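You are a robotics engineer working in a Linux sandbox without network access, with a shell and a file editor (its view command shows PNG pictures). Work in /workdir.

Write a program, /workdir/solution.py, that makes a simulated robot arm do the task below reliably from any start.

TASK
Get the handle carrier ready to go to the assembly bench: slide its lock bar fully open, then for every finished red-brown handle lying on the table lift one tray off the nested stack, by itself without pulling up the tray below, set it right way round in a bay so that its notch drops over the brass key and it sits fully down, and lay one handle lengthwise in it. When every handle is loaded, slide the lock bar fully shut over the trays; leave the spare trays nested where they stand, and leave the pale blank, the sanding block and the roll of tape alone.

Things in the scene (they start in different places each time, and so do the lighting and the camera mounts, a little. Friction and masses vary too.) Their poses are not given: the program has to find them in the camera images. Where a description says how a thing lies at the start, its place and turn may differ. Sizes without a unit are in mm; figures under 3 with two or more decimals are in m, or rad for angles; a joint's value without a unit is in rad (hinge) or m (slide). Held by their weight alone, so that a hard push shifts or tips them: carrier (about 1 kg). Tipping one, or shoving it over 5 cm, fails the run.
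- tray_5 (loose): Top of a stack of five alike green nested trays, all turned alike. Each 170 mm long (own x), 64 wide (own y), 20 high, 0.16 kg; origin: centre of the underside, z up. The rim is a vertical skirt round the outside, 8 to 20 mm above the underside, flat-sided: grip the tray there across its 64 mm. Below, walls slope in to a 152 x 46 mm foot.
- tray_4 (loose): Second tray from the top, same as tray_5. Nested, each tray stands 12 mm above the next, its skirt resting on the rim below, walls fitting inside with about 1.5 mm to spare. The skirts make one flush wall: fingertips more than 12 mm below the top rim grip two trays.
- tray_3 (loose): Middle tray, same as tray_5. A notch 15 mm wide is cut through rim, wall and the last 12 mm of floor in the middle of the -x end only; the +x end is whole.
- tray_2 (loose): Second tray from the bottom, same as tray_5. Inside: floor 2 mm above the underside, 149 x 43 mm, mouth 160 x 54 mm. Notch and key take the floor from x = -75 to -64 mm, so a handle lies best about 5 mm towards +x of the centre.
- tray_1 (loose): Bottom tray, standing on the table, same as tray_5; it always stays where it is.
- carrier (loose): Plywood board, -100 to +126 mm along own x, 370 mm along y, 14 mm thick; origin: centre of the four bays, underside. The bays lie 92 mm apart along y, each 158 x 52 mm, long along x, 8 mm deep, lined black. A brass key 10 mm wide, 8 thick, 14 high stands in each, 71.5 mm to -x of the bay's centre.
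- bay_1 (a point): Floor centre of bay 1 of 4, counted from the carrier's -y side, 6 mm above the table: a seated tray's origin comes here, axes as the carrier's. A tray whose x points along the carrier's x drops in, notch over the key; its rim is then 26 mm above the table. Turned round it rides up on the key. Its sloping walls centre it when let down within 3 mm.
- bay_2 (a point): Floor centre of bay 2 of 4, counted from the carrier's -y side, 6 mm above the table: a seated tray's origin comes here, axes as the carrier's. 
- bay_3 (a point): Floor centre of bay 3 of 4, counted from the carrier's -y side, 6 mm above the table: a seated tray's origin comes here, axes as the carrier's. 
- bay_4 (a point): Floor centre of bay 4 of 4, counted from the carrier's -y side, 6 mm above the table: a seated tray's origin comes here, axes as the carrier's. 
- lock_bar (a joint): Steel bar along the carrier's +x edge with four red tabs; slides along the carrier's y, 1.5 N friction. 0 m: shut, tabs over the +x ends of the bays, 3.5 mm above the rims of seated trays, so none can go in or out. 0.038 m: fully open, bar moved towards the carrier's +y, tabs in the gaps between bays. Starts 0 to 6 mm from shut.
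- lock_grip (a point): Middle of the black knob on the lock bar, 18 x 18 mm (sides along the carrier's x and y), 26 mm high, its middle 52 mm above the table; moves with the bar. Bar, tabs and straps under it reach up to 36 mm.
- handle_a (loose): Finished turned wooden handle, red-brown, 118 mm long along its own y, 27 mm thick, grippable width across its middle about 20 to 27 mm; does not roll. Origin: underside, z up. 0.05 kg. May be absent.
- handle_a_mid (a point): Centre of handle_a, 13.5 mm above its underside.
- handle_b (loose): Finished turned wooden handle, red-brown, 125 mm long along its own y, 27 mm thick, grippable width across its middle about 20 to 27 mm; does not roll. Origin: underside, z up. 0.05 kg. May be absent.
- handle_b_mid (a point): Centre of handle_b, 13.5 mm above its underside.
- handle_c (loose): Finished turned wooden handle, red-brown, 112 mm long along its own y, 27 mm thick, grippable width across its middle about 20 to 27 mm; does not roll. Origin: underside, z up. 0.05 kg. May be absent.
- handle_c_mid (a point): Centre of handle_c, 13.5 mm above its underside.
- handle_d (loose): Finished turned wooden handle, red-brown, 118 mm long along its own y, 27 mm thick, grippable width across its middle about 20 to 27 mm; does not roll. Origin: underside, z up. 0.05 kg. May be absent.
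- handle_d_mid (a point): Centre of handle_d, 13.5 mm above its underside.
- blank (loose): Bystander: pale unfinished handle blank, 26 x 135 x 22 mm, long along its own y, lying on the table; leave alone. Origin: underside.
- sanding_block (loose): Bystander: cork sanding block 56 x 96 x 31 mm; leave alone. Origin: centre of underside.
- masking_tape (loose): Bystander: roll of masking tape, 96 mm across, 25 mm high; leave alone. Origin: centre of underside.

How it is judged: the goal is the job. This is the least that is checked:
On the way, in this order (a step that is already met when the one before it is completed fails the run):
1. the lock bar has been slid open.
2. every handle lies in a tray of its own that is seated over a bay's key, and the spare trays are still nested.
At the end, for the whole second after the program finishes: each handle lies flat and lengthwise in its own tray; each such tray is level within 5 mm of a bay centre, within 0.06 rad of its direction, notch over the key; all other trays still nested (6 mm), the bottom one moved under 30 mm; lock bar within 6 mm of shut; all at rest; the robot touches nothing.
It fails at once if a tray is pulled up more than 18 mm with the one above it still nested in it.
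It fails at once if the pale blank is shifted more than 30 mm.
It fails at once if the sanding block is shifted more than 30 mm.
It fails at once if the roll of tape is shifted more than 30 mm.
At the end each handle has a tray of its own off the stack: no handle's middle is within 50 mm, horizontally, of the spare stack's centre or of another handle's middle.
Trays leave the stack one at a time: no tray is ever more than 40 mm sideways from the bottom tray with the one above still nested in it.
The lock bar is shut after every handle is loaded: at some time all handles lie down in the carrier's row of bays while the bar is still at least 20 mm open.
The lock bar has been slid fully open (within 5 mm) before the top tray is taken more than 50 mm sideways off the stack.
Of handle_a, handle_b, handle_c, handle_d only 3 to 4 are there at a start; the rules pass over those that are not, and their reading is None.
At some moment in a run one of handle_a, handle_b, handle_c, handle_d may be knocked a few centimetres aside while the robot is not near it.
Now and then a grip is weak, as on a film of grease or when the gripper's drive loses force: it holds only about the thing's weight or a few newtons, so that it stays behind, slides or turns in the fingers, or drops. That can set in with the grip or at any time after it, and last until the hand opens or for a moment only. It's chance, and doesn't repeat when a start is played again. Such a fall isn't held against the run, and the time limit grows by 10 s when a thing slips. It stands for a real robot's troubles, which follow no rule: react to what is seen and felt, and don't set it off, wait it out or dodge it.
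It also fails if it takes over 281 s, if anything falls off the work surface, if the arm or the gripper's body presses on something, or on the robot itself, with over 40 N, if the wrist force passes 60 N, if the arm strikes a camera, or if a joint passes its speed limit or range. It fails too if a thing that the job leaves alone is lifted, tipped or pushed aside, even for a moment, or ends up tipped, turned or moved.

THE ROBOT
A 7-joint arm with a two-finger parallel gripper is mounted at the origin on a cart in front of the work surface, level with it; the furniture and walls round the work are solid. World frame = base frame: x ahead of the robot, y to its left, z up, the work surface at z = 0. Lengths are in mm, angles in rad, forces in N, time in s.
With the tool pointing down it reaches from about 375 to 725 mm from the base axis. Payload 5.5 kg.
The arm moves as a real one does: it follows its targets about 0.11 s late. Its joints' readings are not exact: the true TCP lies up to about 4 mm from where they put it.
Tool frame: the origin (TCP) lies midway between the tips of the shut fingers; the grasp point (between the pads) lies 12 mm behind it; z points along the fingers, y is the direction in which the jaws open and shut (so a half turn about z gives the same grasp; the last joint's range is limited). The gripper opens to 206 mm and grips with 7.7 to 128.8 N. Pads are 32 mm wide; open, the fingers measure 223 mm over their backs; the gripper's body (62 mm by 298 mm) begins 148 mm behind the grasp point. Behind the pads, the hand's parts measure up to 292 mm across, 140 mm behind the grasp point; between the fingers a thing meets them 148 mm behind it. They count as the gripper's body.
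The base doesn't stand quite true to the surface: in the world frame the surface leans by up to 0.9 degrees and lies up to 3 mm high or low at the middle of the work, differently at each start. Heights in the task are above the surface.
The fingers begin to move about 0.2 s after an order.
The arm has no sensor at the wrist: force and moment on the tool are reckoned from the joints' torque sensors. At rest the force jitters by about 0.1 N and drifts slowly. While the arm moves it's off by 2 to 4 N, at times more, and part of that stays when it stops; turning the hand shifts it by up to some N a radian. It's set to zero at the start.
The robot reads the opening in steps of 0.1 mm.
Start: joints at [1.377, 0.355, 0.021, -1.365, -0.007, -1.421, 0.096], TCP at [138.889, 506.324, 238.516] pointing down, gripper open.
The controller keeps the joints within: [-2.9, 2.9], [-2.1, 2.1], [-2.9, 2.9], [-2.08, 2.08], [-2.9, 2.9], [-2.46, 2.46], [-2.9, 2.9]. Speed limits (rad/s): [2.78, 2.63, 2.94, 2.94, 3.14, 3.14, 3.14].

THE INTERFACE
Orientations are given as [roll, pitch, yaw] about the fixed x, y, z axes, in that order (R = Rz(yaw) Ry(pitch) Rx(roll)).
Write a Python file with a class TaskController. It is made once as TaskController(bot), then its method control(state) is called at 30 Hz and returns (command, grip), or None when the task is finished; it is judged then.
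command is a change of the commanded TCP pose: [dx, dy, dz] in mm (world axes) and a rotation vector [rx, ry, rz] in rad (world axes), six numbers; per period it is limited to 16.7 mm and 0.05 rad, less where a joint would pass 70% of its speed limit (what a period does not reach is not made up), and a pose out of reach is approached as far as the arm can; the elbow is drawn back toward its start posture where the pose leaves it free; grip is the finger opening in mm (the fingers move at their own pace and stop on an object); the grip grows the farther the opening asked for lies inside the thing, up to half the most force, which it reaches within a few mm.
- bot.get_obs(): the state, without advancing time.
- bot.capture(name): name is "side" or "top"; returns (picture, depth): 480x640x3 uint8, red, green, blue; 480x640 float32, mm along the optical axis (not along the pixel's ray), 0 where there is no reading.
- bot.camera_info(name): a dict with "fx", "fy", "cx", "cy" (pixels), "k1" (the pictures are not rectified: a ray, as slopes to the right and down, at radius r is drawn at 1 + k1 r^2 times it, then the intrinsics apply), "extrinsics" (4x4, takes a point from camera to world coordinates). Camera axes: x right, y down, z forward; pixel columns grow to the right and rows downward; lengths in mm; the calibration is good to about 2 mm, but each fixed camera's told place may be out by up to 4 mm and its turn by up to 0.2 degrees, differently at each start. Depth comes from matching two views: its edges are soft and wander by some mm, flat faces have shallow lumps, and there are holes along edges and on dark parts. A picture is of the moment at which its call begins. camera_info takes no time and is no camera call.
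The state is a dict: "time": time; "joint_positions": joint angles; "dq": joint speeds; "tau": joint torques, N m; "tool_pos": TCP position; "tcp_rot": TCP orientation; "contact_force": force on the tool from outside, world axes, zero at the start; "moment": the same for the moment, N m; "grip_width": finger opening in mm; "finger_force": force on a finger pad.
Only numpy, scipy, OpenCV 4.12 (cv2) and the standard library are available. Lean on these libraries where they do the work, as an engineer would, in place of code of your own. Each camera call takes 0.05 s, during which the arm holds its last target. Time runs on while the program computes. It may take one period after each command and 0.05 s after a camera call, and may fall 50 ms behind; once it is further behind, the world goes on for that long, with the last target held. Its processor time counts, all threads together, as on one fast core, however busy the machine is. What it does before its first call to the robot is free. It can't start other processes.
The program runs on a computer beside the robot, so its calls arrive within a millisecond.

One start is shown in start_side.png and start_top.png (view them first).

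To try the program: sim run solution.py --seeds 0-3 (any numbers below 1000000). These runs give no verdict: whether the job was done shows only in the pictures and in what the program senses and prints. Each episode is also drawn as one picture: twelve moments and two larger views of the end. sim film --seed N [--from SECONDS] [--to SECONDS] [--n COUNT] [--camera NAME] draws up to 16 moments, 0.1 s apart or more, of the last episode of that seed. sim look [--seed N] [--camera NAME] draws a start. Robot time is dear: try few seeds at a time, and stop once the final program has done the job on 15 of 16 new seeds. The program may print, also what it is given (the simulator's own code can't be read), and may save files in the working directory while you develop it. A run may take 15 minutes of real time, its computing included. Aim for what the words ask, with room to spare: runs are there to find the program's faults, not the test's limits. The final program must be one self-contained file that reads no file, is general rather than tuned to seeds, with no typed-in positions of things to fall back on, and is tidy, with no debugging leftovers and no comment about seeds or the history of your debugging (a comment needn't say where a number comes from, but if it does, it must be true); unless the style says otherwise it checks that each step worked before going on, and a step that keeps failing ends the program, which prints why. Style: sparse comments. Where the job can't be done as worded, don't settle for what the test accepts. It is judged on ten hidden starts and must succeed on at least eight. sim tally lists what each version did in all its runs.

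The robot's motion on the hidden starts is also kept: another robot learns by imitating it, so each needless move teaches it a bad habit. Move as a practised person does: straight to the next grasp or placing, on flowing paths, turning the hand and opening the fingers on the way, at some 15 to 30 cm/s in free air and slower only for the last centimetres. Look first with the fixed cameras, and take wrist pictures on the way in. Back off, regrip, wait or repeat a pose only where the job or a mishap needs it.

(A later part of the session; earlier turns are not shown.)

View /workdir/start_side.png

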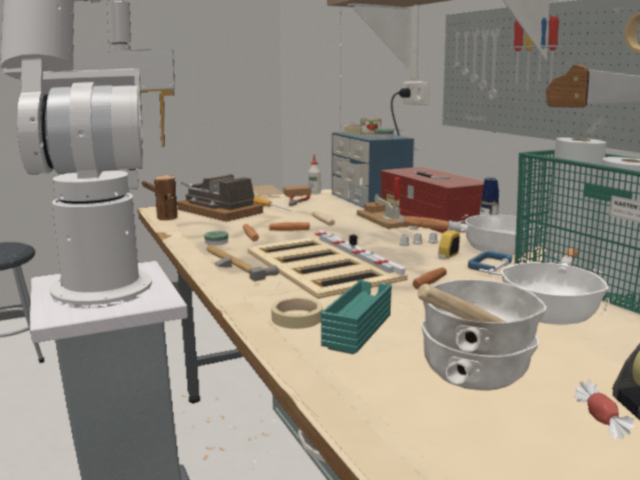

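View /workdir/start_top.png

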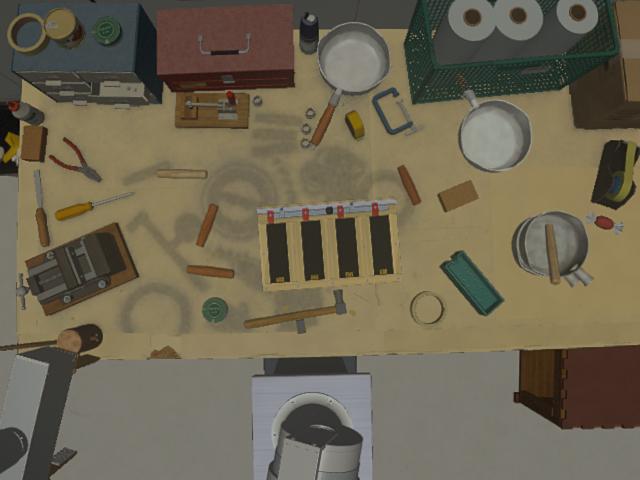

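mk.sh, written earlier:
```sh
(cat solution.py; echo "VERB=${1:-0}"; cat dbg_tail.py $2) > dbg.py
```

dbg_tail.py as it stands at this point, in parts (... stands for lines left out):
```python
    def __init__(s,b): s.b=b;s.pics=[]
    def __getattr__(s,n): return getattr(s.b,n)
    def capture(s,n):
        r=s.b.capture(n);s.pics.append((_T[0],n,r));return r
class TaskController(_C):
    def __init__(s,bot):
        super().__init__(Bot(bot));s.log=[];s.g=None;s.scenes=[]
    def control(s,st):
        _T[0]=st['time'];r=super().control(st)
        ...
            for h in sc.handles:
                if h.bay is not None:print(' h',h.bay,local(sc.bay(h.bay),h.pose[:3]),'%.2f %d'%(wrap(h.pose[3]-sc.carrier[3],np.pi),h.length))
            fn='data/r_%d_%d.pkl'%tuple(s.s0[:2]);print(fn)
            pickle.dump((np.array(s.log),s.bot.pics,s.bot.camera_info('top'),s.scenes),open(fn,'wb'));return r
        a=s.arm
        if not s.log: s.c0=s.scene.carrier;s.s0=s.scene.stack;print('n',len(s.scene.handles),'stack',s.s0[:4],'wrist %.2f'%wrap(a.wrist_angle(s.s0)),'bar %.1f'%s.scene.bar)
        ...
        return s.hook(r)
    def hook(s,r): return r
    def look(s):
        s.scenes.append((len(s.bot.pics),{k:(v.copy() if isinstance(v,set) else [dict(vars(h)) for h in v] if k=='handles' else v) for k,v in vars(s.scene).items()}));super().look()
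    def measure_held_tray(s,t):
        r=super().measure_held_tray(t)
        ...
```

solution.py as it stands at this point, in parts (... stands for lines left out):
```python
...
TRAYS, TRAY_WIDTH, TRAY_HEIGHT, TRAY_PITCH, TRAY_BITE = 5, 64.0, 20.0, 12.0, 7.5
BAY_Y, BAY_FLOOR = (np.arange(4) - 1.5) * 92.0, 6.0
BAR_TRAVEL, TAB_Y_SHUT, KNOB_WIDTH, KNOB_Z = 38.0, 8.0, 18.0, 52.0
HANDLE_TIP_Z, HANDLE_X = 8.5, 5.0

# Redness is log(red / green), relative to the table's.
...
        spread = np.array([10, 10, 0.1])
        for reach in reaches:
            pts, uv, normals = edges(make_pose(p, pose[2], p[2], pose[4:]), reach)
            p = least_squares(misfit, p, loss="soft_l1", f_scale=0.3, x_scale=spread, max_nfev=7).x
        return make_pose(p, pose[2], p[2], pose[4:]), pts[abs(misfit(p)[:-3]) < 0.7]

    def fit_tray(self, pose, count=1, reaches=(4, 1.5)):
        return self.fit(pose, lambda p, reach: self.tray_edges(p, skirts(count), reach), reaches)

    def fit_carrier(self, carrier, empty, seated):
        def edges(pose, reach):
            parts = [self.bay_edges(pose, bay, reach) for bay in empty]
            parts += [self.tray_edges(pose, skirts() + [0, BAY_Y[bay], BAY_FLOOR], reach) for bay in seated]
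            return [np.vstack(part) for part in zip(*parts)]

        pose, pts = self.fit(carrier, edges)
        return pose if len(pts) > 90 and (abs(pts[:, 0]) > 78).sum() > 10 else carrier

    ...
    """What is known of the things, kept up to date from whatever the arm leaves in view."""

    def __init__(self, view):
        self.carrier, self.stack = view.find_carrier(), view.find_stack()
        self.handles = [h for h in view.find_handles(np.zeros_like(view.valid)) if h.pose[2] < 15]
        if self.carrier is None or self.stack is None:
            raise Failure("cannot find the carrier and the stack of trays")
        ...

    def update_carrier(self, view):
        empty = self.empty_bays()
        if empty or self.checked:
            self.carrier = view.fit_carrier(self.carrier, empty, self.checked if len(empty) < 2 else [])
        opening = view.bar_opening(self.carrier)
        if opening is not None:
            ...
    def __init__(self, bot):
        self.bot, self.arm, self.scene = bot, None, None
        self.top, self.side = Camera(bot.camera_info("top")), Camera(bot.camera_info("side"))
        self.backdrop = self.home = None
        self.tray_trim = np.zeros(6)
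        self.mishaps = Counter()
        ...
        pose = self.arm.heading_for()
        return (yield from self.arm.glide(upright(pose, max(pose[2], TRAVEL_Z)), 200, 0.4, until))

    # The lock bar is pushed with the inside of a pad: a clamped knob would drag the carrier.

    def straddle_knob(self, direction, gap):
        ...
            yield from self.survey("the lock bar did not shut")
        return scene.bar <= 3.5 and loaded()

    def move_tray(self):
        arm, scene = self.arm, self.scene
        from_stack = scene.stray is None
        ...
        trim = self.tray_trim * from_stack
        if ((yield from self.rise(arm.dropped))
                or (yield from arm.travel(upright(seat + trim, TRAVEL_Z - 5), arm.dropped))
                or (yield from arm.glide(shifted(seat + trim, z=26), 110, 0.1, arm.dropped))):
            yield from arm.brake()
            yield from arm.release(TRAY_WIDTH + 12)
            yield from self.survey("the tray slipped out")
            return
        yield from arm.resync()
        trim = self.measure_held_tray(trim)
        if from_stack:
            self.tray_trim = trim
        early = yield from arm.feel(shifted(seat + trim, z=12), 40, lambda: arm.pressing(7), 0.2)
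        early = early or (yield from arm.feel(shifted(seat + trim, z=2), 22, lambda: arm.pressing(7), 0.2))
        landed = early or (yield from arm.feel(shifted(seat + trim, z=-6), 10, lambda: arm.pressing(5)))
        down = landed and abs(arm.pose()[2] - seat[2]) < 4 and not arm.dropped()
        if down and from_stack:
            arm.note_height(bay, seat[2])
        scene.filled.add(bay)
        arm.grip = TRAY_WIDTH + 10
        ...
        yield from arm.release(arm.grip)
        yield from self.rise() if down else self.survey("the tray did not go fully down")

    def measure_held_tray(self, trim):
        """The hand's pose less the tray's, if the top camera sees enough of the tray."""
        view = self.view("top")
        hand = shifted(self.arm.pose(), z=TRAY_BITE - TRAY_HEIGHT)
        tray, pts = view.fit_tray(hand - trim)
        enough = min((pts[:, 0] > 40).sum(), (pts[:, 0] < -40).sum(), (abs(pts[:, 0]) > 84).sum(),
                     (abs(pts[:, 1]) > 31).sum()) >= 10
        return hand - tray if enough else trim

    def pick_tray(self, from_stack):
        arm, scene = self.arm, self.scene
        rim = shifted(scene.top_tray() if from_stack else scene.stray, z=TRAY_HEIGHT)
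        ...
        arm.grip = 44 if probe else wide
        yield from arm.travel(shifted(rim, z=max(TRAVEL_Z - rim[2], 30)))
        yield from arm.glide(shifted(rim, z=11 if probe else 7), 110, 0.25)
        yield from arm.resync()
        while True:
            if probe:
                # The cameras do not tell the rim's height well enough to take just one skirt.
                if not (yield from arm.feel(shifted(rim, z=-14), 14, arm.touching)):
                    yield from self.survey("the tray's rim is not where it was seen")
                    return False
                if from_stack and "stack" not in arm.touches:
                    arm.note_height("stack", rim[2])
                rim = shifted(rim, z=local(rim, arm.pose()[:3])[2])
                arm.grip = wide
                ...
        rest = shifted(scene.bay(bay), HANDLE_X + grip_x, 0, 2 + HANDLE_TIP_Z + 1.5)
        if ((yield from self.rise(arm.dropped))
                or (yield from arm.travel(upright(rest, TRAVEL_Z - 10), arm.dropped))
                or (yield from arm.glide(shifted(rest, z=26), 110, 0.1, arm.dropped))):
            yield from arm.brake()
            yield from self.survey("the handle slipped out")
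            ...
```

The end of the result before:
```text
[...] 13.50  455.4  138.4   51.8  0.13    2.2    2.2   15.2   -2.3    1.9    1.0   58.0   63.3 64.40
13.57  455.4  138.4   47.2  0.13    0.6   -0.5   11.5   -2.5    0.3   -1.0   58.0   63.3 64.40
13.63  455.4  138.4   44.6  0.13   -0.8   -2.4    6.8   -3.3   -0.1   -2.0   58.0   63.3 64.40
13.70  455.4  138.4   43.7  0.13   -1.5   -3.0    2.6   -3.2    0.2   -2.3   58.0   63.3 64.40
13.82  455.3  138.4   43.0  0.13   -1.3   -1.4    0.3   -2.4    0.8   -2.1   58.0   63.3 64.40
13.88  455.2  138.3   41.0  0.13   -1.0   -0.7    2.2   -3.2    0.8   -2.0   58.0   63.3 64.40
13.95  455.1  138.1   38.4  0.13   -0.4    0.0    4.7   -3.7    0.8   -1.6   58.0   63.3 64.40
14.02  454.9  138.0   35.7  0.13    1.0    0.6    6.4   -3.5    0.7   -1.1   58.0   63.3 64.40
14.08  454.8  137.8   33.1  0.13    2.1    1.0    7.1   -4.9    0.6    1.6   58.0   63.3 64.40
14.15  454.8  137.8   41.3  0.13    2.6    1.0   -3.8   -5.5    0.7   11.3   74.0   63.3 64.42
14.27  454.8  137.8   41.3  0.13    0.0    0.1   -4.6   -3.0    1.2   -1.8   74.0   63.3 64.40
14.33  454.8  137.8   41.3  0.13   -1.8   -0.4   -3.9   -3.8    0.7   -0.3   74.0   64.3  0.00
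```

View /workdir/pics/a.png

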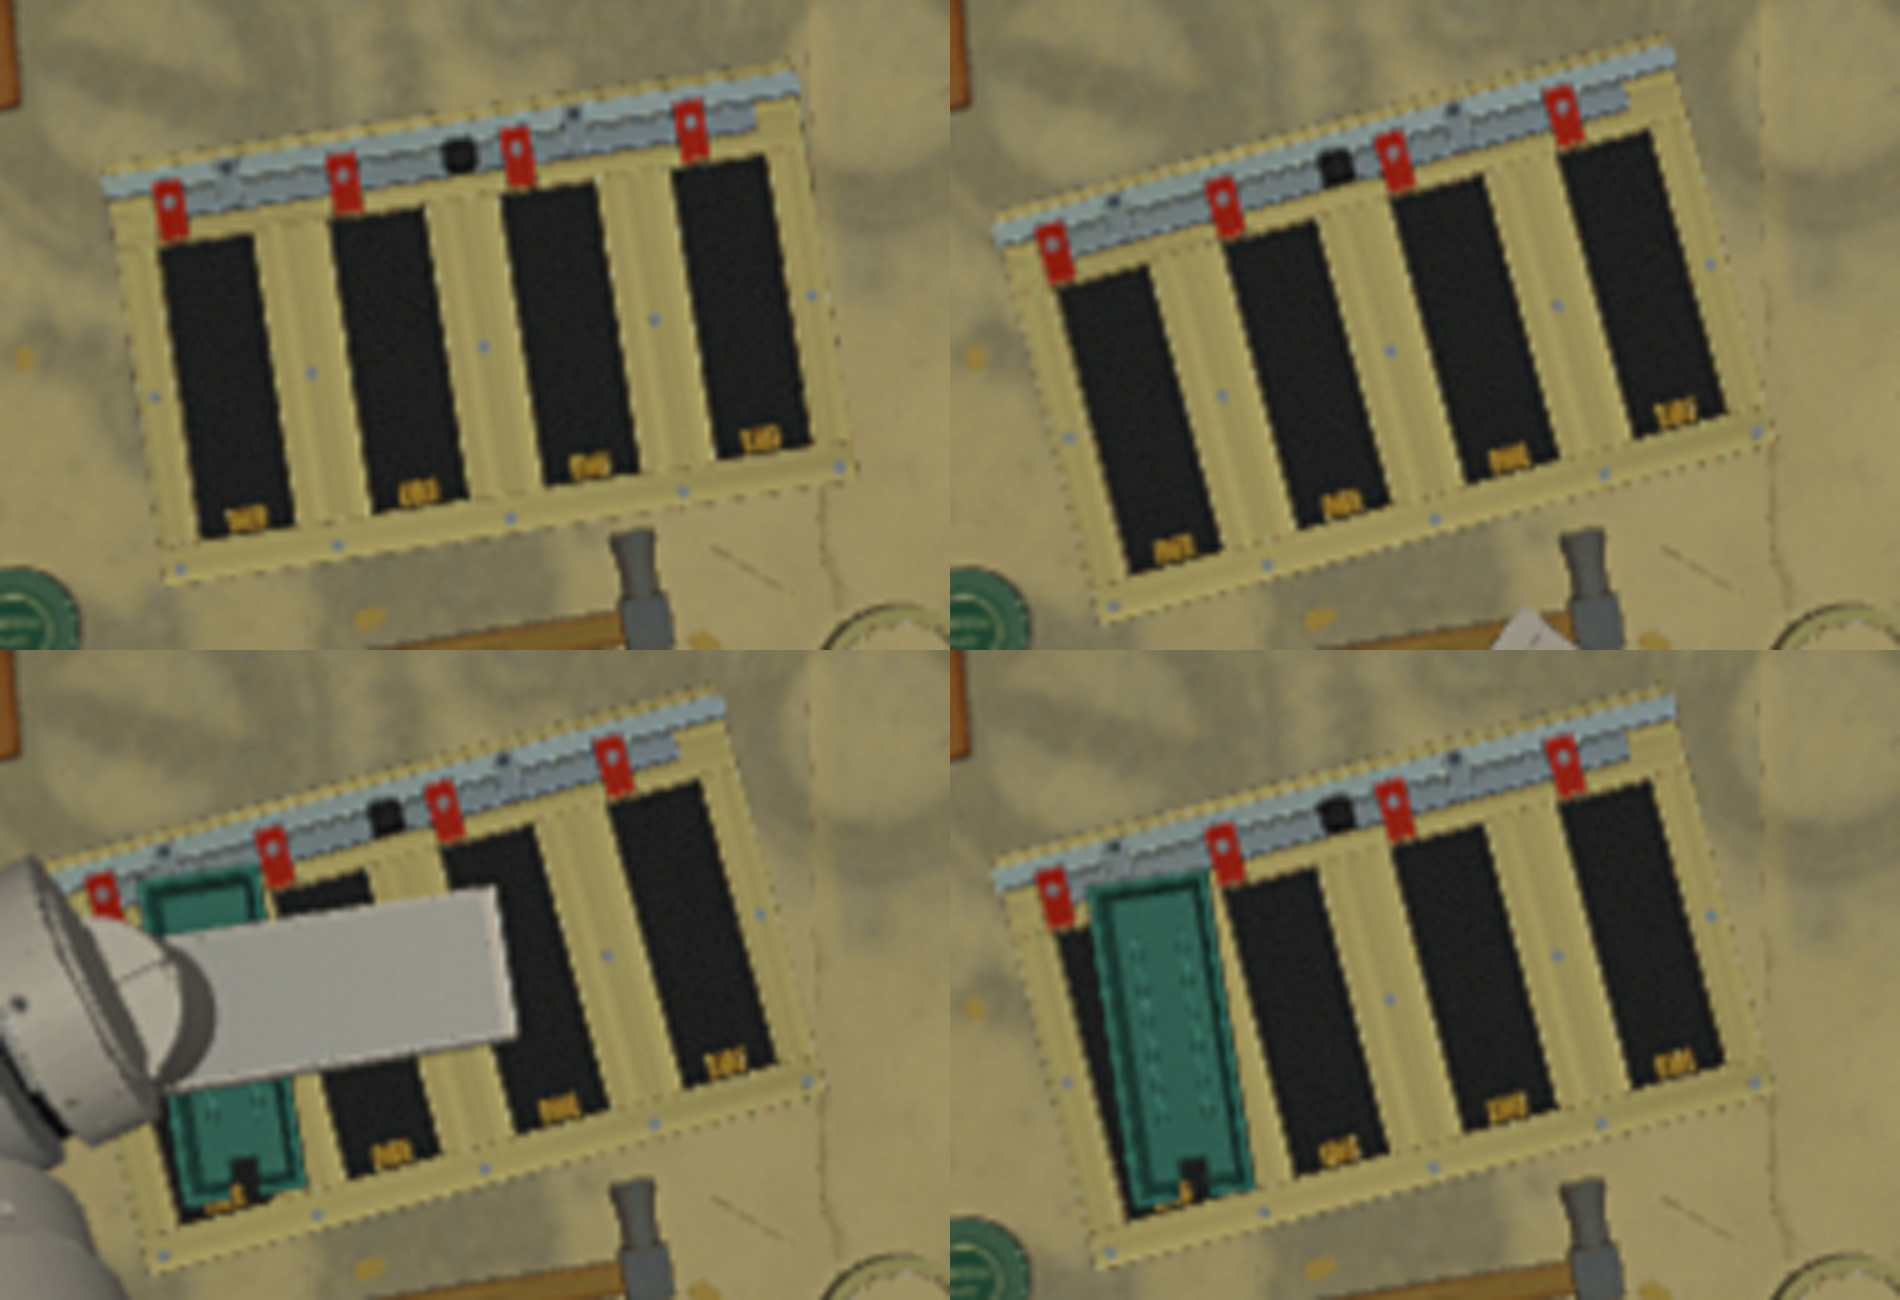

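```bash
cd /workdir; python3 - <<'E'
import pickle
from solution import *
np.set_printoptions(precision=2,suppress=True,linewidth=190)
for f in(6,25,23):
  log,pics,info=pickle.load(open(f'data/e_{f}.pkl','rb'));cam=Camera(info[5]);cam.reframe(*info[3:5])
  for i in(0,4):
    v=View(cam,*pics[i][3]);c=v.find_carrier();print(f,pics[i][0],c,c is not None and (v.bar_opening(c),place(c,v.find_knob(c))))
  L=np.array(log);t0=L[L[:,13]==15][0,0]
  for l in L[(L[:,0]>t0)&(L[:,0]<t0+5)][::6]:print('  ',np.r_[l[0],l[4:16]])
L,P,ci,S=pickle.load(open('data/r_401_-348.pkl','rb'))
cam=Camera(ci);cam.reframe(*cam.table_plane(P[0][2][1]))
for p in P[:4]:
  if p[1]=='top':v=View(cam,*p[2]);c=v.find_carrier();print(c,v.bar_opening(c),place(c,v.find_knob(c)))
E
sim film --seed 1 --from 3.5 --to 7 --n 12 --camera side
```

```text
6 start [472.87   6.45   0.     0.13   0.     0.  ] (np.float64(5.154930572249571), array([568.56,  16.59,  52.  ]))
6 stack [469.75  59.02   0.     0.14   0.     0.  ] (np.float64(11.652650553144042), array([564.48,  76.14,  52.  ]))
   [  9.38 565.35  16.58  40.85  -4.02   0.54  -0.89   0.03   0.02   0.01  15.    45.05   0.  ]
   [  9.57 566.1   16.94  39.02  -3.5    0.61   0.95   0.02  -0.03   0.    15.    42.05   0.  ]
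   [  9.78 566.54  16.48  39.01  -5.24  -0.17   0.05  -0.22   0.41   0.05  15.    17.66  64.4 ]
   [  9.97 567.44  17.21  40.04  -5.     0.31  -8.13   0.02   0.11  -0.04  15.    17.66  64.4 ]
   [ 10.18 568.88  17.16  41.25  -4.07   0.26  -8.5    0.09  -0.15  -0.04  15.    17.66  64.4 ]
   [ 10.47 569.41  17.13  41.65  -4.04   0.22  -9.09   0.1   -0.21  -0.03  15.    17.66  64.4 ]
   [ 10.68 569.81  17.42  42.01  -4.28  -0.11  -9.77   0.08  -0.18  -0.01  15.    17.66  64.4 ]
   [ 10.88 570.68  20.76  42.61  -2.73  -0.64  -9.48   0.05  -0.37  -0.05  15.    17.66  64.4 ]
   [ 11.07 569.    26.36  42.12  -2.11  -0.04  -9.2    0.08  -0.34  -0.02  15.    17.66  64.4 ]
   [ 11.28 567.53  30.24  41.7   -2.66  -1.2   -9.44   0.03  -0.26  -0.1   15.    17.66  64.4 ]
   [ 11.47 567.08  33.81  41.73  -2.13  -1.59  -9.12   0.02  -0.31  -0.11  15.    17.66  64.4 ]
   [ 11.68 566.43  37.34  41.66  -2.39  -1.62  -9.48   0.02  -0.25  -0.11  15.    17.66  64.4 ]
   [ 11.88 565.94  40.92  41.67  -2.77  -1.98  -9.65  -0.    -0.24  -0.15  15.    17.66  64.4 ]
   [ 12.07 565.45  44.48  41.67  -2.54  -2.14  -9.26  -0.01  -0.28  -0.16  15.    17.66  64.4 ]
   [ 12.28 564.97  48.04  41.69  -2.9   -1.74  -9.04  -0.    -0.3   -0.14  15.    17.66  64.4 ]
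   [ 12.47 564.48  51.63  41.69  -3.16  -1.65  -8.24  -0.02  -0.34  -0.13  15.    17.66  64.4 ]
   [ 12.68 564.01  55.19  41.71  -3.45  -0.7   -7.49  -0.01  -0.39  -0.07  15.    17.66  64.4 ]
   [ 12.88 563.53  58.76  41.72  -3.69  -0.76  -8.08  -0.01  -0.35  -0.07  15.    17.66  64.4 ]
   [ 13.07 563.05  62.32  41.74  -3.44  -0.98  -8.14  -0.01  -0.35  -0.08  15.    17.66  64.4 ]
   [ 13.28 562.56  65.9   41.74  -3.36  -0.85  -8.12  -0.01  -0.36  -0.07  15.    17.66  64.4 ]
   [ 13.47 562.39  69.21  41.85  -2.32  -2.08  -7.58  -0.36  -0.62   0.09  40.    17.66  64.4 ]
   [ 13.68 562.33  70.86  41.95  -2.05  -0.21   1.56   0.04  -0.12  -0.07  40.    20.54   0.  ]
   [ 13.88 562.43  70.98  42.17  -2.86  -0.23   0.53   0.01   0.02  -0.06  40.    39.59   0.  ]
   [ 14.07 562.16  71.14  42.03  -2.87   0.01   0.64   0.01   0.01  -0.04  40.    40.02   0.  ]
   [ 14.28 562.    71.3   42.07  -3.     0.03  -0.08   0.01   0.    -0.03  40.    40.02   0.  ]
25 start [519.1  -25.65   0.    -0.12   0.     0.  ] (np.float64(3.2833549358896956), array([612.89, -42.04,  52.  ]))
25 stack [529.45  28.26   0.    -0.12   0.     0.  ] (np.float64(5.300477260394354), array([624.53,  14.67,  52.  ]))
   [ 10.28 609.92 -41.77  40.65  -1.68  -1.55  -2.55   0.05   0.04  -0.05  15.    45.05   0.  ]
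   [ 10.47 610.63 -42.37  38.9   -1.39  -2.03  -0.21   0.02  -0.05  -0.08  15.    42.05   0.  ]
   [ 10.68 611.29 -41.32  38.9   -1.88  -1.52  -7.57   0.15   0.1   -0.06  15.    17.66  64.39]
   [ 10.88 612.93 -41.27  40.45  -2.05  -1.89  -9.39   0.16  -0.23  -0.11  15.    17.66  64.39]
   [ 11.07 613.98 -41.69  41.59  -1.48  -2.23 -10.3    0.15  -0.4   -0.07  15.    17.66  64.39]
   [ 11.38 614.4  -41.72  41.91  -1.66  -2.27 -10.36   0.1   -0.46  -0.08  15.    17.66  64.39]
   [ 11.57 614.59 -41.45  41.96  -1.69  -2.47 -10.55   0.09  -0.49  -0.08  15.    17.66  64.39]
   [ 11.78 615.   -38.63  41.96  -0.7   -3.35  -9.6    0.01  -0.42   0.02  15.    17.66  64.39]
   [ 11.97 615.53 -32.67  41.89  -0.48  -2.85  -8.58  -0.01  -0.37   0.03  15.    17.66  64.39]
   [ 12.18 615.9  -28.51  41.84  -0.48  -2.83  -9.33   0.03  -0.36   0.05  15.    17.66  64.39]
   [ 12.38 616.23 -24.97  41.8   -0.66  -2.99  -9.09  -0.01  -0.26   0.06  15.    17.66  64.39]
   [ 12.57 617.46 -21.39  42.22  -0.8   -3.02  -9.36   0.01  -0.37   0.01  15.    17.66  64.39]
   [ 12.78 618.21 -17.78  42.41  -1.02  -2.98  -9.19  -0.03  -0.39  -0.01  15.    17.66  64.39]
   [ 12.97 617.99 -14.21  42.61  -1.48  -3.08  -9.62   0.02  -0.5   -0.05  15.    17.66  64.39]
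   [ 13.18 618.34 -10.65  42.87  -1.58  -3.31  -9.64  -0.01  -0.56  -0.07  15.    17.66  64.39]
   [ 13.38 618.8   -7.09  43.15  -1.56  -3.26  -9.74   0.02  -0.56  -0.07  15.    17.66  64.39]
   [ 13.57 619.33  -3.52  43.46  -2.17  -3.1   -9.88   0.01  -0.59  -0.12  15.    17.66  64.39]
   [ 13.78 619.85   0.06  43.65  -0.95  -2.63 -10.22   0.05  -0.57  -0.04  15.    17.66  64.39]
   [ 13.97 619.75   3.6   42.66  -0.77  -2.6  -10.39   0.03  -0.49  -0.01  15.    17.66  64.39]
   [ 14.18 620.04   7.15  42.41  -0.37  -2.57 -10.03   0.01  -0.43   0.04  15.    17.66  64.39]
   [ 14.38 620.52  10.74  42.46  -0.71  -2.43  -9.91  -0.02  -0.45  -0.01  40.    17.66  64.39]
   [ 14.57 620.77  12.26  42.51  -0.24  -1.84   0.43   0.14  -0.06  -0.02  40.    20.54   0.  ]
   [ 14.78 620.93  12.11  42.65  -0.64  -1.78  -0.61   0.13  -0.02  -0.01  40.    39.59   0.  ]
   [ 14.97 620.96  12.46  42.6   -0.62  -1.68  -0.69   0.11  -0.02  -0.02  40.    40.02   0.  ]
   [ 15.18 620.47  12.78  42.57  -0.14  -1.32  -0.83   0.11  -0.14  -0.05  40.    40.02   0.  ]
23 start [486.06 -23.65   0.     0.02   0.     0.  ] (np.float64(3.27551015629855), array([582.87, -25.35,  52.  ]))
23 stack [487.15  30.99   0.     0.03   0.     0.  ] (np.float64(0.5493021141856431), array([583.79,  26.56,  52.  ]))
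   [  9.21 579.56 -25.14  40.62  -1.09  -1.96  -2.16  -0.1    0.14  -0.09  15.    45.05   0.  ]
   [  9.41 580.34 -25.43  38.93  -1.07  -1.82  -0.53  -0.11   0.11  -0.08  15.    42.05   0.  ]
   [  9.61 580.73 -25.23  38.8   -4.31  -1.07   3.33   0.42   1.05  -0.16  15.    17.66  64.41]
   [  9.81 581.88 -25.07  39.78  -1.41  -1.58  -8.7    0.21   0.16  -0.02  15.    17.66  64.41]
   [ 10.01 582.93 -25.21  41.01  -1.38  -1.56  -9.29   0.15  -0.01  -0.03  15.    17.66  64.4 ]
   [ 10.31 583.54 -25.18  41.49  -1.38  -1.72  -9.94   0.1   -0.06  -0.03  15.    17.66  64.39]
   [ 10.51 583.91 -24.93  41.69  -1.36  -1.93  -9.69   0.03  -0.11  -0.    15.    17.66  64.39]
   [ 10.71 582.83 -21.88  41.33  -0.34  -3.14  -9.97  -0.07  -0.16  -0.06  15.    17.66  64.39]
   [ 10.91 582.56 -16.05  41.21  -0.43  -2.78  -9.22  -0.03  -0.15  -0.05  15.    17.66  64.39]
   [ 11.11 582.56 -11.92  41.21   0.14  -3.1   -9.57  -0.05  -0.2   -0.05  15.    17.66  64.39]
   [ 11.31 582.21  -8.38  41.17   0.06  -3.39 -10.26  -0.07  -0.17  -0.06  15.    17.66  64.39]
   [ 11.51 582.38  -4.76  41.19  -0.37  -3.04 -10.48  -0.04  -0.11  -0.05  15.    17.66  64.39]
   [ 11.71 582.15  -1.18  41.19  -0.63  -2.97 -10.28  -0.05  -0.11  -0.06  15.    17.66  64.39]
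   [ 11.91 581.94   2.42  41.19  -0.18  -2.98 -10.84  -0.03  -0.11  -0.04  15.    17.66  64.39]
   [ 12.11 582.12   6.04  41.19  -0.02  -2.99 -10.37  -0.03  -0.12  -0.04  15.    17.66  64.39]
   [ 12.31 581.96   9.64  41.19   0.18  -3.17 -10.46  -0.04  -0.13  -0.05  15.    17.66  64.39]
   [ 12.51 581.81  13.23  41.19  -0.38  -3.03 -10.44  -0.04  -0.1   -0.04  15.    17.66  64.39]
   [ 12.71 581.69  16.81  41.2   -0.19  -3.39 -10.56  -0.09  -0.11  -0.04  15.    17.66  64.39]
   [ 12.91 581.58  20.4   41.2   -0.41  -2.92 -10.34  -0.06  -0.11  -0.02  15.    17.66  64.39]
   [ 13.11 581.49  24.01  41.2   -0.44  -2.94 -10.59  -0.06  -0.09  -0.01  15.    17.66  64.39]
   [ 13.31 581.41  27.61  41.2   -0.48  -2.87 -10.49  -0.05  -0.1   -0.01  40.    17.66  64.39]
   [ 13.51 581.52  29.17  41.29   0.97  -2.01  -1.44  -0.07   0.02  -0.09  40.    20.54   0.  ]
   [ 13.71 581.7   29.    41.64  -0.16  -1.99  -2.63  -0.09   0.16  -0.08  40.    39.59   0.  ]
   [ 13.91 581.73  29.61  41.56  -0.12  -1.83  -2.36  -0.08   0.15  -0.08  40.    40.02   0.  ]
   [ 14.11 581.9   29.63  41.67  -0.18  -1.62  -3.12  -0.06   0.15  -0.07  40.    40.02   0.  ]
[472.87   6.45   0.     0.13   0.     0.  ] 5.124657899470209 [568.56  16.59  52.  ]
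[470.74  29.55   0.     0.24   0.     0.  ] 9.496865111393188 [563.2   54.88  52.  ]
picture: /workdir/pics/part_0_1.png
```

```bash
cd /workdir; cat > ed.py <<'E'
class Ed:
    def __init__(s,f='solution.py'): s.f=f;s.t=open(f).read()
    def r(s,a,b):
        assert s.t.count(a)==1,(s.t.count(a),a);s.t=s.t.replace(a,b)
    def between(s,a,b,new):
        i=s.t.index(a);j=s.t.index(b,i);s.t=s.t[:i]+new+s.t[j:]
    def save(s): open(s.f,'w').write(s.t)
E
python3 - <<'E'
from ed import Ed
e=Ed()
e.between("    # The lock bar is pushed with","    def move_tray",'''    def reach_knob(self, opening):
        self.arm.grip = opening
        pose = shifted(self.scene.knob(), z=-3)
        yield from self.arm.travel(upright(pose, TRAVEL_Z))
        yield from self.arm.glide(pose, 70)

    def slide_knob(self, travel):
        """Grips the knob, slides it to its stop and lets go. Returns the joints' reading there."""
        arm = self.arm
        if not (yield from arm.close_on(KNOB_WIDTH - 3)):
            return None
        start, along = arm.reading(), np.sign(travel) * axes(arm.target)[:, 1]
        drags = []
        for _ in range(round(5 / DT)):
            # The carrier slips about as easily as the bar does, unless it is pressed down.
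            force, here = arm.state["contact_force"], arm.reading()
            arm.target[2] = max(here[2] + np.clip(0.07 * (force[2] - HOLD_DOWN), -1.5, 2), start[2] - 25)
            done, drag = (here - start) @ along, -force @ along
            if done > abs(travel) + 8 or (done > abs(travel) - 9 and drags and drag > np.median(drags) + 2.5):
                break
            drags.append(drag)
            speed = np.interp(abs(travel) - done, [6, 14], [18, 40]) * np.clip((force[2] - 3) / 6, 0, 1)
            arm.target[:3] += along * speed * DT
            yield
        arm.target[:3] = arm.reading()
        arm.goal = arm.target.copy()
        arm.grip = KNOB_WIDTH + 22
        yield from arm.wait(0.5, lambda: arm.state["grip_width"] > KNOB_WIDTH + 1)
        return arm.reading()

    def open_bar(self):
        arm, scene = self.arm, self.scene
        yield from self.reach_knob(KNOB_WIDTH + 24)
        arm.grip = KNOB_WIDTH - 6
        yield
        if self.sideways is None:
            self.sight_fingers()
        self.knob_reading = yield from self.slide_knob(BAR_TRAVEL - scene.bar)
        if self.knob_reading is None:
            yield from self.survey("the fingers missed the knob")
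            return
        scene.bar = BAR_TRAVEL
        yield from self.rise()

    def sight_fingers(self):
        """Lines the side camera up with the top one on the knob, and measures across its view how
        far the joints' reading lies from the fingers."""
        side, knob = self.side, self.scene.knob()[:3]
        across = np.cross(knob - side.pos, UP)
        across /= np.linalg.norm(across)

        def strip(img, centre, offsets, heights):
            return sample(img, side.project(centre + offsets[:, None] * across + heights[:, None, None] * UP))

        self.arm.state = self.bot.get_obs()
        change = cv2.absdiff(self.bot.capture("side")[0], self.backdrop).max(2)
        red = self.backdrop[..., 0]
        around = np.median(strip(red, knob, np.arange(-30, 31), np.arange(-24, 25)))
        for half in (26, 16):
            s = np.arange(-half, half + 1)
            dark = np.clip(2.2 - 4 * strip(red, knob, s, np.arange(-14, 20)) / around, 0, 1).sum(0)
            side.pos = side.pos - across * np.average(s, weights=dark + 1e-9)
        s = np.arange(-56, 57)
        cover = np.clip((strip(change, self.arm.reading(), s, np.arange(40, 130, 2)) - 10) / 12, 0, 1)
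        self.sideways = across[:2], -np.average(s, weights=np.percentile(cover, 60, axis=0) + 1e-9)
        self.arm.offset_xy = self.sideways[0] * self.sideways[1]

    def calibrate(self):
        """Completes the offset between joints and top camera, from where the knob was left."""
        self.look()
        knob = self.scene.knob()
        across, sideways = self.sideways
        self.arm.offset_xy = np.linalg.solve([axes(knob)[:2, 1], across],
                                             [local(knob, self.knob_reading)[1], sideways])
        self.knob_reading = None

    def shut_bar(self):
        arm, scene = self.arm, self.scene

        def loaded():
            return scene.all_known() and not scene.tray_astray() and all(h.bay is not None for h in scene.handles)

        yield from self.reach_knob(KNOB_WIDTH + 16)
        self.look()
        if not loaded():
            yield from self.survey("the load is not yet right for shutting")
            return False
        arm.grip = KNOB_WIDTH - 6
        yield from self.slide_knob(-max(scene.bar, 1))
        yield from self.rise()
        yield from arm.travel(shifted(arm.heading_for(), y=100, z=20), blend=0)
        self.look()
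        if scene.bar > 3.5:
            yield from self.survey("the lock bar did not shut")
        return scene.bar <= 3.5 and loaded()

''')
e.r("HANDLE_TIP_Z, HANDLE_X =","HOLD_DOWN = 16.0\nHANDLE_TIP_Z, HANDLE_X =")
e.r("self.backdrop = self.home = None","self.backdrop = self.home = self.sideways = self.knob_reading = None")
e.r('''        yield from arm.resync()
        while True:
''','''        yield from arm.resync()
        if self.knob_reading is not None:
            self.calibrate()
            if scene.bar < BAR_TRAVEL - 3.5:
                self.mishap("the lock bar did not open fully")
                yield from self.rise()
                return False
            yield from arm.glide(shifted(rim, z=8), 20, 0.2)
        while True:
''')
e.r('''loss="soft_l1", f_scale=0.3, x_scale=spread, max_nfev=7''','''loss="soft_l1", f_scale=reach / 5, x_scale=spread, max_nfev=6''')
e.r("self.fit(carrier, edges)","self.fit(carrier, edges, (9, 4, 1.5))")
e.r("self.checked if len(empty) < 2 else []","self.filled if len(empty) < 2 else []")
e.r('''        if empty or self.checked:
            self.carrier''','''        self.carrier''')
e.r('''                or (yield from arm.glide(shifted(seat + trim, z=26), 110, 0.1, arm.dropped))):''','''                or (yield from arm.glide(shifted(seat + trim, z=36), 110, 0.3, arm.dropped))
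                or (yield from arm.glide(shifted(seat + trim, z=26), 35, 0.2, arm.dropped))):''')
e.r("shifted(seat + trim, z=12), 40,","shifted(seat + trim, z=12), 35,")
e.r('''                or (yield from arm.glide(shifted(rest, z=26), 110, 0.1, arm.dropped))):''','''                or (yield from arm.glide(shifted(rest, z=30), 110, 0.25, arm.dropped))):''')
e.between("    def measure_held_tray","    def pick_tray",'''    def measure_held_tray(self, trim):
        """The hand's pose less the held tray's, corrected lengthwise if the side camera sees both ends."""
        view = self.view("side")
        hand = shifted(self.arm.pose(), z=TRAY_BITE - TRAY_HEIGHT)
        tray = view.fit_tray_ends(hand - trim)
        return trim if tray is None else hand - tray

''')
e.r("    def fit_carrier(",'''    def fit_tray_ends(self, pose):
        """Refines only where a tray lies along its length, as suits a view from the side."""
        def misfit(p):
            drawn = self.cam.project(place(shifted(pose, p[0], 0, p[1]), pts))
            return np.r_[((drawn - uv) * normals).sum(1), p / 15]

        corners = np.vstack([skirts(), grid([-75.5, 75.5], [-22.5, 22.5], [0])])
        p = np.zeros(2)
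        for reach in (5, 3, 1.5):
            pts, uv, normals = self.tray_edges(shifted(pose, p[0], 0, p[1]), corners, reach)
            p = least_squares(misfit, p, loss="soft_l1", f_scale=reach / 5, x_scale=10, max_nfev=6).x
        ends = pts[(abs(misfit(p)[:-2]) < 1) & (abs(normals[:, 0]) > 0.4), 0]
        return shifted(pose, p[0]) if min((ends > 70).sum(), (ends < -70).sum()) >= 4 else None

    def fit_carrier(''')
e.save()
e=Ed('dbg_tail.py')
e.r("s.pics.append((_T[0],n,r))","s.pics.append((_T[0],n,r,s.c.arm and s.c.arm.pose()))")
e.r("super().__init__(Bot(bot));","super().__init__(Bot(bot));s.bot.c=s;")
e.r("s.bot.pics,s.bot.camera_info('top'),s.scenes)","[(t,n,(cv2.imencode('.png',r[0])[1],cv2.imencode('.png',(r[1]*4).clip(0,65000).astype('u2'))[1]),p) for t,n,r,p in s.bot.pics[:55]],[(s.bot.camera_info(n),getattr(s,n).rot,getattr(s,n).pos) for n in('top','side')],s.scenes[:45])")
e.r("else v) for k,v in vars(s.scene).items()}","else v) for k,v in vars(s.scene).items()}")
e.save()
E
cat > rl.py <<'E'
import pickle
from solution import *
np.set_printoptions(precision=2,suppress=True,linewidth=190)
def rl(f):
    L,P,C,S=pickle.load(open(f,'rb'));cams={}
    for n,(ci,r,p) in zip(('top','side'),C):
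        c=cams[n]=Camera(ci);c.rot,c.pos=r,p;c.reframe(np.eye(3),np.zeros(3))
    P=[(t,n,(cv2.imdecode(a,-1),cv2.imdecode(b,-1).astype('f4')/4),p) for t,n,(a,b),p in P]
    SS={}
    for i,d in S:
        s=Scene.__new__(Scene);vars(s).update(d);s.handles=[Handle(**h) for h in d['handles']];SS[i]=s
    return L,P,cams,SS
E
rm data/r_*; sh mk.sh 1; sim run dbg.py --seeds 0-1
```

```text
seed 0: ran (88.06 s, 0.46 s of it while the program computed)
  peaks (forces smoothed over 0.04 s; joint_speed as a share of its limit): {'wrist_N': 59.2, 'joint_speed': 0.56}
  printed:
    0.0 n 3 stack [ 374.68 -384.65    0.      2.09] wrist -2.78 bar 3.1
    0.0    grip 42 [138.95 507.83 226.99   1.3 ] err [-0.01  0.02  0.  ] bar 3.1
    4.2    grip 12 [ 624.81 -127.85   49.77   -0.15] err [-0.79  0.84  0.77] bar 3.1
    7.2    grip 40 [635.12 -87.92  46.66  -0.15] err [0. 0. 0.] bar 3.1
    7.8    grip 44 [631.89 -86.94  60.97  -0.15] err [ -3.22   0.99 -17.56] bar 38.0
    11.5    grip 84 [ 374.73 -384.38   68.      2.09] err [ 0.05  0.26 -0.85] bar 38.2
    12.5    grip 58 [ 375.63 -385.12   62.97    2.09] err [ 0.95 -0.47  2.47] bar 38.2
    16.1   trim [ 0.27 -0.04  0.    0.  ] True
    17.1    grip 74 [556.62  37.12  23.7   -0.15] err [ 0.3   0.41 -0.6 ] bar 38.2
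    17.4 the tray did not go fully down
    19.9 the tray in bay 4 is not seated
    19.9    grip 44 [414.5  325.12 150.21  -0.15] err [0.12 0.34 2.2 ] bar 38.3
    23.1    grip 77 [560.85  36.83  29.71  -0.14] err [ 0.1   0.65 -0.85] bar 38.3
    24.1    grip 58 [561.68  36.77  25.79  -0.14] err [0.92 0.59 3.58] bar 38.3
    25.9   trim [ 3.48 -0.52  0.    0.  ] True
    26.9    grip 74 [559.91  36.78  26.46  -0.15] err [ 0.23  0.57 -1.32] bar 38.3
    27.2 the tray did not go fully down
    29.6 the tray in bay 4 is not seated
    29.6    grip 44 [414.65 325.29 150.24  -0.15] err [-0.16  1.05  2.39] bar 38.2
    32.8    grip 77 [560.31  35.62  29.74  -0.15] err [-0.05  1.36 -0.85] bar 38.2
    33.8    grip 58 [561.74  34.93  26.01  -0.15] err [1.39 0.67 3.77] bar 38.2
    35.6   trim [ 4.6  -0.69  0.    0.  ] True
    36.7    grip 74 [560.9   35.49  22.59  -0.15] err [ 0.11 -0.56 -0.6 ] bar 38.2
    37.0 the tray did not go fully down
    39.5 the tray in bay 4 is not seated
    39.5    grip 44 [414.7  325.15 150.13  -0.15] err [-0.24  1.07  2.33] bar 38.3
    42.6    grip 77 [560.62  36.68  29.53  -0.15] err [-0.02  1.33 -0.85] bar 38.3
    43.6    grip 58 [561.84  35.99  25.73  -0.15] err [1.19 0.64 3.7 ] bar 38.3
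    45.5   trim [ 4.46 -0.67  0.    0.  ] True
    46.6    grip 74 [560.76  35.63  22.48  -0.15] err [ 0.11 -0.44 -0.6 ] bar 38.3
    47.5    grip 56 [560.95  37.75  61.27  -0.15] err [  0.3    1.66 -17.45] bar 38.7
    50.5    grip 12 [524.12 334.77   9.16   1.12] err [-0.09  0.22  0.66] bar 38.7
    50.6 the tray in bay 4 is not seated
    51.0    grip 56 [522.81 333.77   8.12   1.12] err [-1.39 -0.78 -0.38] bar 38.3
    51.4 the tray is not ready
    54.1    grip 44 [203.66 485.18 211.35   1.12] err [-1.49  0.31  0.83] bar 38.1
    58.2    grip 77 [560.8   35.95  29.39  -0.15] err [ 0.17  0.39 -0.85] bar 38.1
    59.2    grip 58 [560.88  36.11  24.97  -0.15] err [0.25 0.55 3.08] bar 38.1
    61.1   trim [ 3.52 -0.52  0.    0.  ] True
    62.2    grip 74 [559.45  36.74  22.21  -0.15] err [ 0.12  0.47 -0.6 ] bar 38.1
    63.1    grip 38 [559.68  36.61  61.19  -0.15] err [  0.35   0.33 -17.32] bar 38.6
    65.6 the fingers do not get round the handle
    68.1 the tray in bay 4 is not seated
    68.1    grip 44 [204.13 485.35 211.61   1.12] err [-1.08  0.49  1.1 ] bar 38.1
    72.3    grip 77 [561.26  36.72  29.63  -0.15] err [ 0.43  0.45 -0.85] bar 38.1
    73.3    grip 58 [561.16  36.84  25.38  -0.15] err [0.33 0.56 3.25] bar 38.1
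    75.2   trim [ 4.35 -0.66  0.    0.  ] True
    76.1    grip 74 [561.13  36.55  25.84  -0.15] err [ 0.12  0.57 -1.32] bar 38.1
    76.5 the tray did not go fully down
    78.8 the tray in bay 4 is not seated
    78.8    grip 44 [414.86 324.8  150.02  -0.15] err [-0.13  0.79  2.25] bar 38.1
    82.1    grip 77 [561.36  37.46  29.72  -0.15] err [-0.02  1.17 -0.85] bar 38.1
    83.1    grip 58 [562.64  36.93  25.95  -0.15] err [1.26 0.64 3.73] bar 38.1
    85.0   trim [ 4.39 -0.67  0.    0.  ] True
    86.0    grip 74 [561.29  35.53  22.57  -0.15] err [ 0.06 -0.42 -0.6 ] bar 38.1
    86.3 the tray did not go fully down
    86.3 giving up: again and again, the tray did not go fully down
    86.3 off [-4.32 -0.9 ] {'stack': [-385.3, -4.7]} bar 38.7 car moved [ 4.16 10.46 -0.  ] stack moved [0.46 0.42 0.  ]
    86.3 data/r_374_-384.pkl
seed 1: ran (162.72 s, 1.14 s of it while the program computed)
  peaks (forces smoothed over 0.04 s; joint_speed as a share of its limit): {'wrist_N': 46.05, 'joint_speed': 0.48}
  printed:
    0.0 n 4 stack [ 401.71 -348.9     0.     -0.43] wrist -0.17 bar 5.2
    0.0    grip 42 [135.26 506.32 230.95   1.3 ] err [-0.01  0.01  0.  ] bar 5.2
    3.7    grip 12 [567.74  17.18  49.75   0.13] err [-0.81  0.59  0.75] bar 5.2
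    7.0    grip 40 [561.14  58.22  47.11   0.13] err [0. 0. 0.] bar 5.2
    7.6    grip 44 [557.39  58.35  57.84   0.13] err [ -3.74   0.15 -17.24] bar 38.0
    10.9    grip 84 [ 402.09 -348.61   68.     -0.43] err [ 0.37  0.28 -0.85] bar 50.3
    11.9    grip 58 [ 401.91 -348.44   63.74   -0.43] err [0.2  0.46 3.24] bar 50.3
    15.5   trim [0. 0. 0. 0.] False
    16.0    grip 74 [454.64 143.38  35.51   0.13] err [ 0.18  0.16 -1.32] bar 50.3
    16.3 the tray did not go fully down
    18.6 the tray in bay 4 is not seated
    18.6    grip 44 [324.82 411.33 179.39   0.13] err [-0.79  0.7   0.91] bar 50.2
    21.4    grip 77 [458.47 152.47  40.58   0.1 ] err [ 1.19 -0.28 -0.84] bar 50.2
    22.4    grip 58 [457.81 151.84  35.71   0.1 ] err [0.3  1.45 2.46] bar 50.2
    23.1    grip 77 [457.11 149.53  33.46   0.1 ] err [-0.4  -0.86  0.21] bar 50.2
    23.5 the tray stayed behind
    26.2    grip 44 [319.46 415.44 180.56   0.1 ] err [-1.08  0.83  0.49] bar 50.2
    29.3    grip 77 [456.76 148.92  36.03   0.2 ] err [ 0.27 -0.08 -0.85] bar 50.2
    30.3    grip 58 [458.82 149.93  32.07   0.2 ] err [2.33 0.94 3.54] bar 50.2
    32.1   trim [0. 0. 0. 0.] False
    32.5    grip 74 [454.76 144.69  39.55   0.13] err [ 0.3   1.46 -2.1 ] bar 50.2
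    32.8 the tray did not go fully down
    35.0 the tray in bay 4 is not seated
    35.0    grip 44 [325.74 410.94 179.6    0.13] err [0.13 0.31 1.12] bar 50.3
    38.2    grip 77 [453.46 151.47  35.22   0.18] err [ 0.16  0.64 -0.85] bar 50.3
    39.2 the fingers do not get round the tray
    41.5    grip 44 [319.61 415.61 181.72   0.18] err [ 0.61 -0.17  1.19] bar 50.3
    44.7    grip 77 [448.83 139.38  31.82   0.28] err [ 0.16  0.42 -0.85] bar 50.3
    45.2 the fingers do not get round the tray
    47.5    grip 42 [327.84 409.16 178.87   0.28] err [0.17 0.16 1.02] bar 22.1
    50.2    grip 12 [564.06  57.18  49.72   0.14] err [-0.75  0.7   0.72] bar 22.1
    51.2    grip 40 [563.08  69.4   48.16   0.14] err [0. 0. 0.] bar 22.1
    51.8    grip 44 [559.61  69.22  58.25   0.14] err [ -3.46  -0.18 -17.82] bar 38.0
    54.5    grip 77 [449.94 120.91  32.15   0.4 ] err [ 0.17  0.37 -0.85] bar 36.9
    55.4 the fingers do not get round the tray
    57.7    grip 44 [346.03 393.74 173.29   0.4 ] err [ 0.31 -0.11  1.21] bar 36.7
    60.7    grip 77 [444.78 130.07  32.43   0.54] err [ 0.18  0.48 -0.85] bar 36.7
    61.7    grip 58 [447.47 130.46  28.37   0.54] err [2.87 0.87 3.44] bar 36.7
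    64.3   trim [0. 0. 0. 0.] False
    65.8    grip 74 [452.27 167.57  17.38   0.14] err [-0.01  0.89 -0.6 ] bar 36.7
    66.7    grip 56 [452.42 167.07  61.12   0.14] err [  0.13   0.38 -17.79] bar 36.6
    69.5    grip 12 [665.42 267.84   9.2    0.14] err [-0.02 -0.15  0.7 ] bar 36.6
    73.4    grip 28 [457.19 168.18  18.47   0.14] err [-0.23  0.23  0.47] bar 36.6
    74.3    grip 84 [457.26 170.19  60.49   0.14] err [ -0.16   2.25 -18.43] bar 36.6
    77.6    grip 58 [ 401.15 -347.63   49.07   -0.43] err [-0.29  0.68  0.57] bar 36.6
    81.1   trim [0. 0. 0. 0.] False
    82.7    grip 74 [465.26  76.49  18.15   0.14] err [ 0.02  0.34 -0.6 ] bar 36.6
    83.7    grip 56 [465.12  76.72  60.96   0.14] err [ -0.12   0.58 -18.5 ] bar 37.2
    86.9    grip 12 [ 530.29 -274.46    9.13    0.26] err [-0.16  0.51  0.65] bar 37.2
    91.2    grip 28 [469.99  77.11  18.44   0.14] err [-0.27  0.29  0.46] bar 36.6
    92.1    grip 84 [470.47  78.55  60.27   0.14] err [  0.22   1.75 -18.64] bar 37.3
    95.2    grip 58 [ 401.2  -348.51   37.26   -0.43] err [-0.22  0.7   0.42] bar 37.3
    98.5   trim [3.91 0.55 0.   0.  ] True
    99.5    grip 74 [482.21 -14.15  24.46   0.14] err [ 0.22  0.28 -0.6 ] bar 36.7
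    99.8 the tray did not go fully down
    102.1 the tray in bay 2 is not seated
    104.0    grip 44 [189.06 488.76 217.4    0.14] err [-0.85  0.33  0.54] bar 36.5
    108.1    grip 77 [483.09 -13.89  30.59   0.15] err [ 0.09  0.8  -0.85] bar 36.5
    109.1    grip 58 [483.39 -14.09  25.6    0.15] err [0.1  0.56 2.53] bar 36.5
    111.0   trim [0. 0. 0. 0.] False
    112.2    grip 74 [477.57 -14.6   19.41   0.14] err [-0.03  0.43 -0.6 ] bar 36.5
    113.1    grip 56 [477.64 -14.28  58.22   0.14] err [  0.04   0.73 -18.15] bar 35.9
    116.3    grip 12 [534.   306.28   9.14   0.56] err [-0.13  0.21  0.66] bar 35.9
    120.5    grip 28 [481.92 -13.46  18.38   0.14] err [-0.33  0.83  0.4 ] bar 36.3
    121.4    grip 84 [482.37 -14.14  60.86   0.14] err [  0.13   0.16 -18.04] bar 36.0
    124.2    grip 58 [ 401.4  -348.21   25.29   -0.43] err [-0.01  0.83  0.45] bar 36.0
    127.3   trim [3.91 0.55 0.   0.  ] False
    128.3    grip 74 [ 494.66 -105.26   24.5     0.14] err [ 0.39  0.25 -0.6 ] bar 36.2
    128.6 the tray did not go fully down
    131.3 the tray in bay 1 is not seated
    133.2    grip 44 [188.79 488.85 217.31   0.14] err [-1.12  0.41  0.45] bar 36.4
    137.6    grip 77 [ 495.22 -105.52   31.17    0.14] err [ 0.17  0.37 -0.85] bar 36.4
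    138.6    grip 58 [ 495.39 -105.38   26.66    0.14] err [0.34 0.51 3.  ] bar 36.4
    140.5   trim [0. 0. 0. 0.] False
    141.5    grip 74 [ 490.29 -105.75   22.92    0.14] err [ 0.32  0.34 -0.6 ] bar 36.4
    141.8 the tray did not go fully down
    146.4    grip 56 [189.03 488.65 217.38   0.14] err [-0.88  0.2   0.53] bar 36.6
    149.2    grip 12 [289.54 453.35   9.15   1.16] err [-0.03  0.1   0.67] bar 36.6
    154.4    grip 28 [ 494.68 -105.14   18.44    0.14] err [-0.27  0.44  0.45] bar 36.7
    155.3    grip 34 [ 495.3  -105.4    61.41    0.14] err [  0.35   0.17 -17.49] bar 35.8
    157.1    grip 12 [561.22  73.33  49.73   0.14] err [-0.9   1.18  0.74] bar 35.8
    158.7    grip 40 [567.    36.23  48.18   0.14] err [0. 0. 0.] bar 35.8
    160.5 done: 4 handles loaded, lock bar shut
    160.5 off [-0.07 -5.51] {'stack': [-350.5, -1.0], 2: [71.0, -3.3]} bar 0.6 car moved [-2.35 23.51  0.01] stack moved [-0.33  0.02  0.  ]
    160.5  h 3 [7.6  0.46 2.13] 0.00 122
    160.5  h 2 [7.06 0.07 1.45] 0.01 116
    160.5  h 1 [6.04 0.59 4.11] 0.00 115
    160.5  h 0 [ 6.31 -0.8   2.57] 0.00 109
    160.5 data/r_401_-348.pkl
seed 0 drawn, picture: /workdir/pics/film_19_0.png
seed 1 drawn, picture: /workdir/pics/film_19_1.png
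2 run
```

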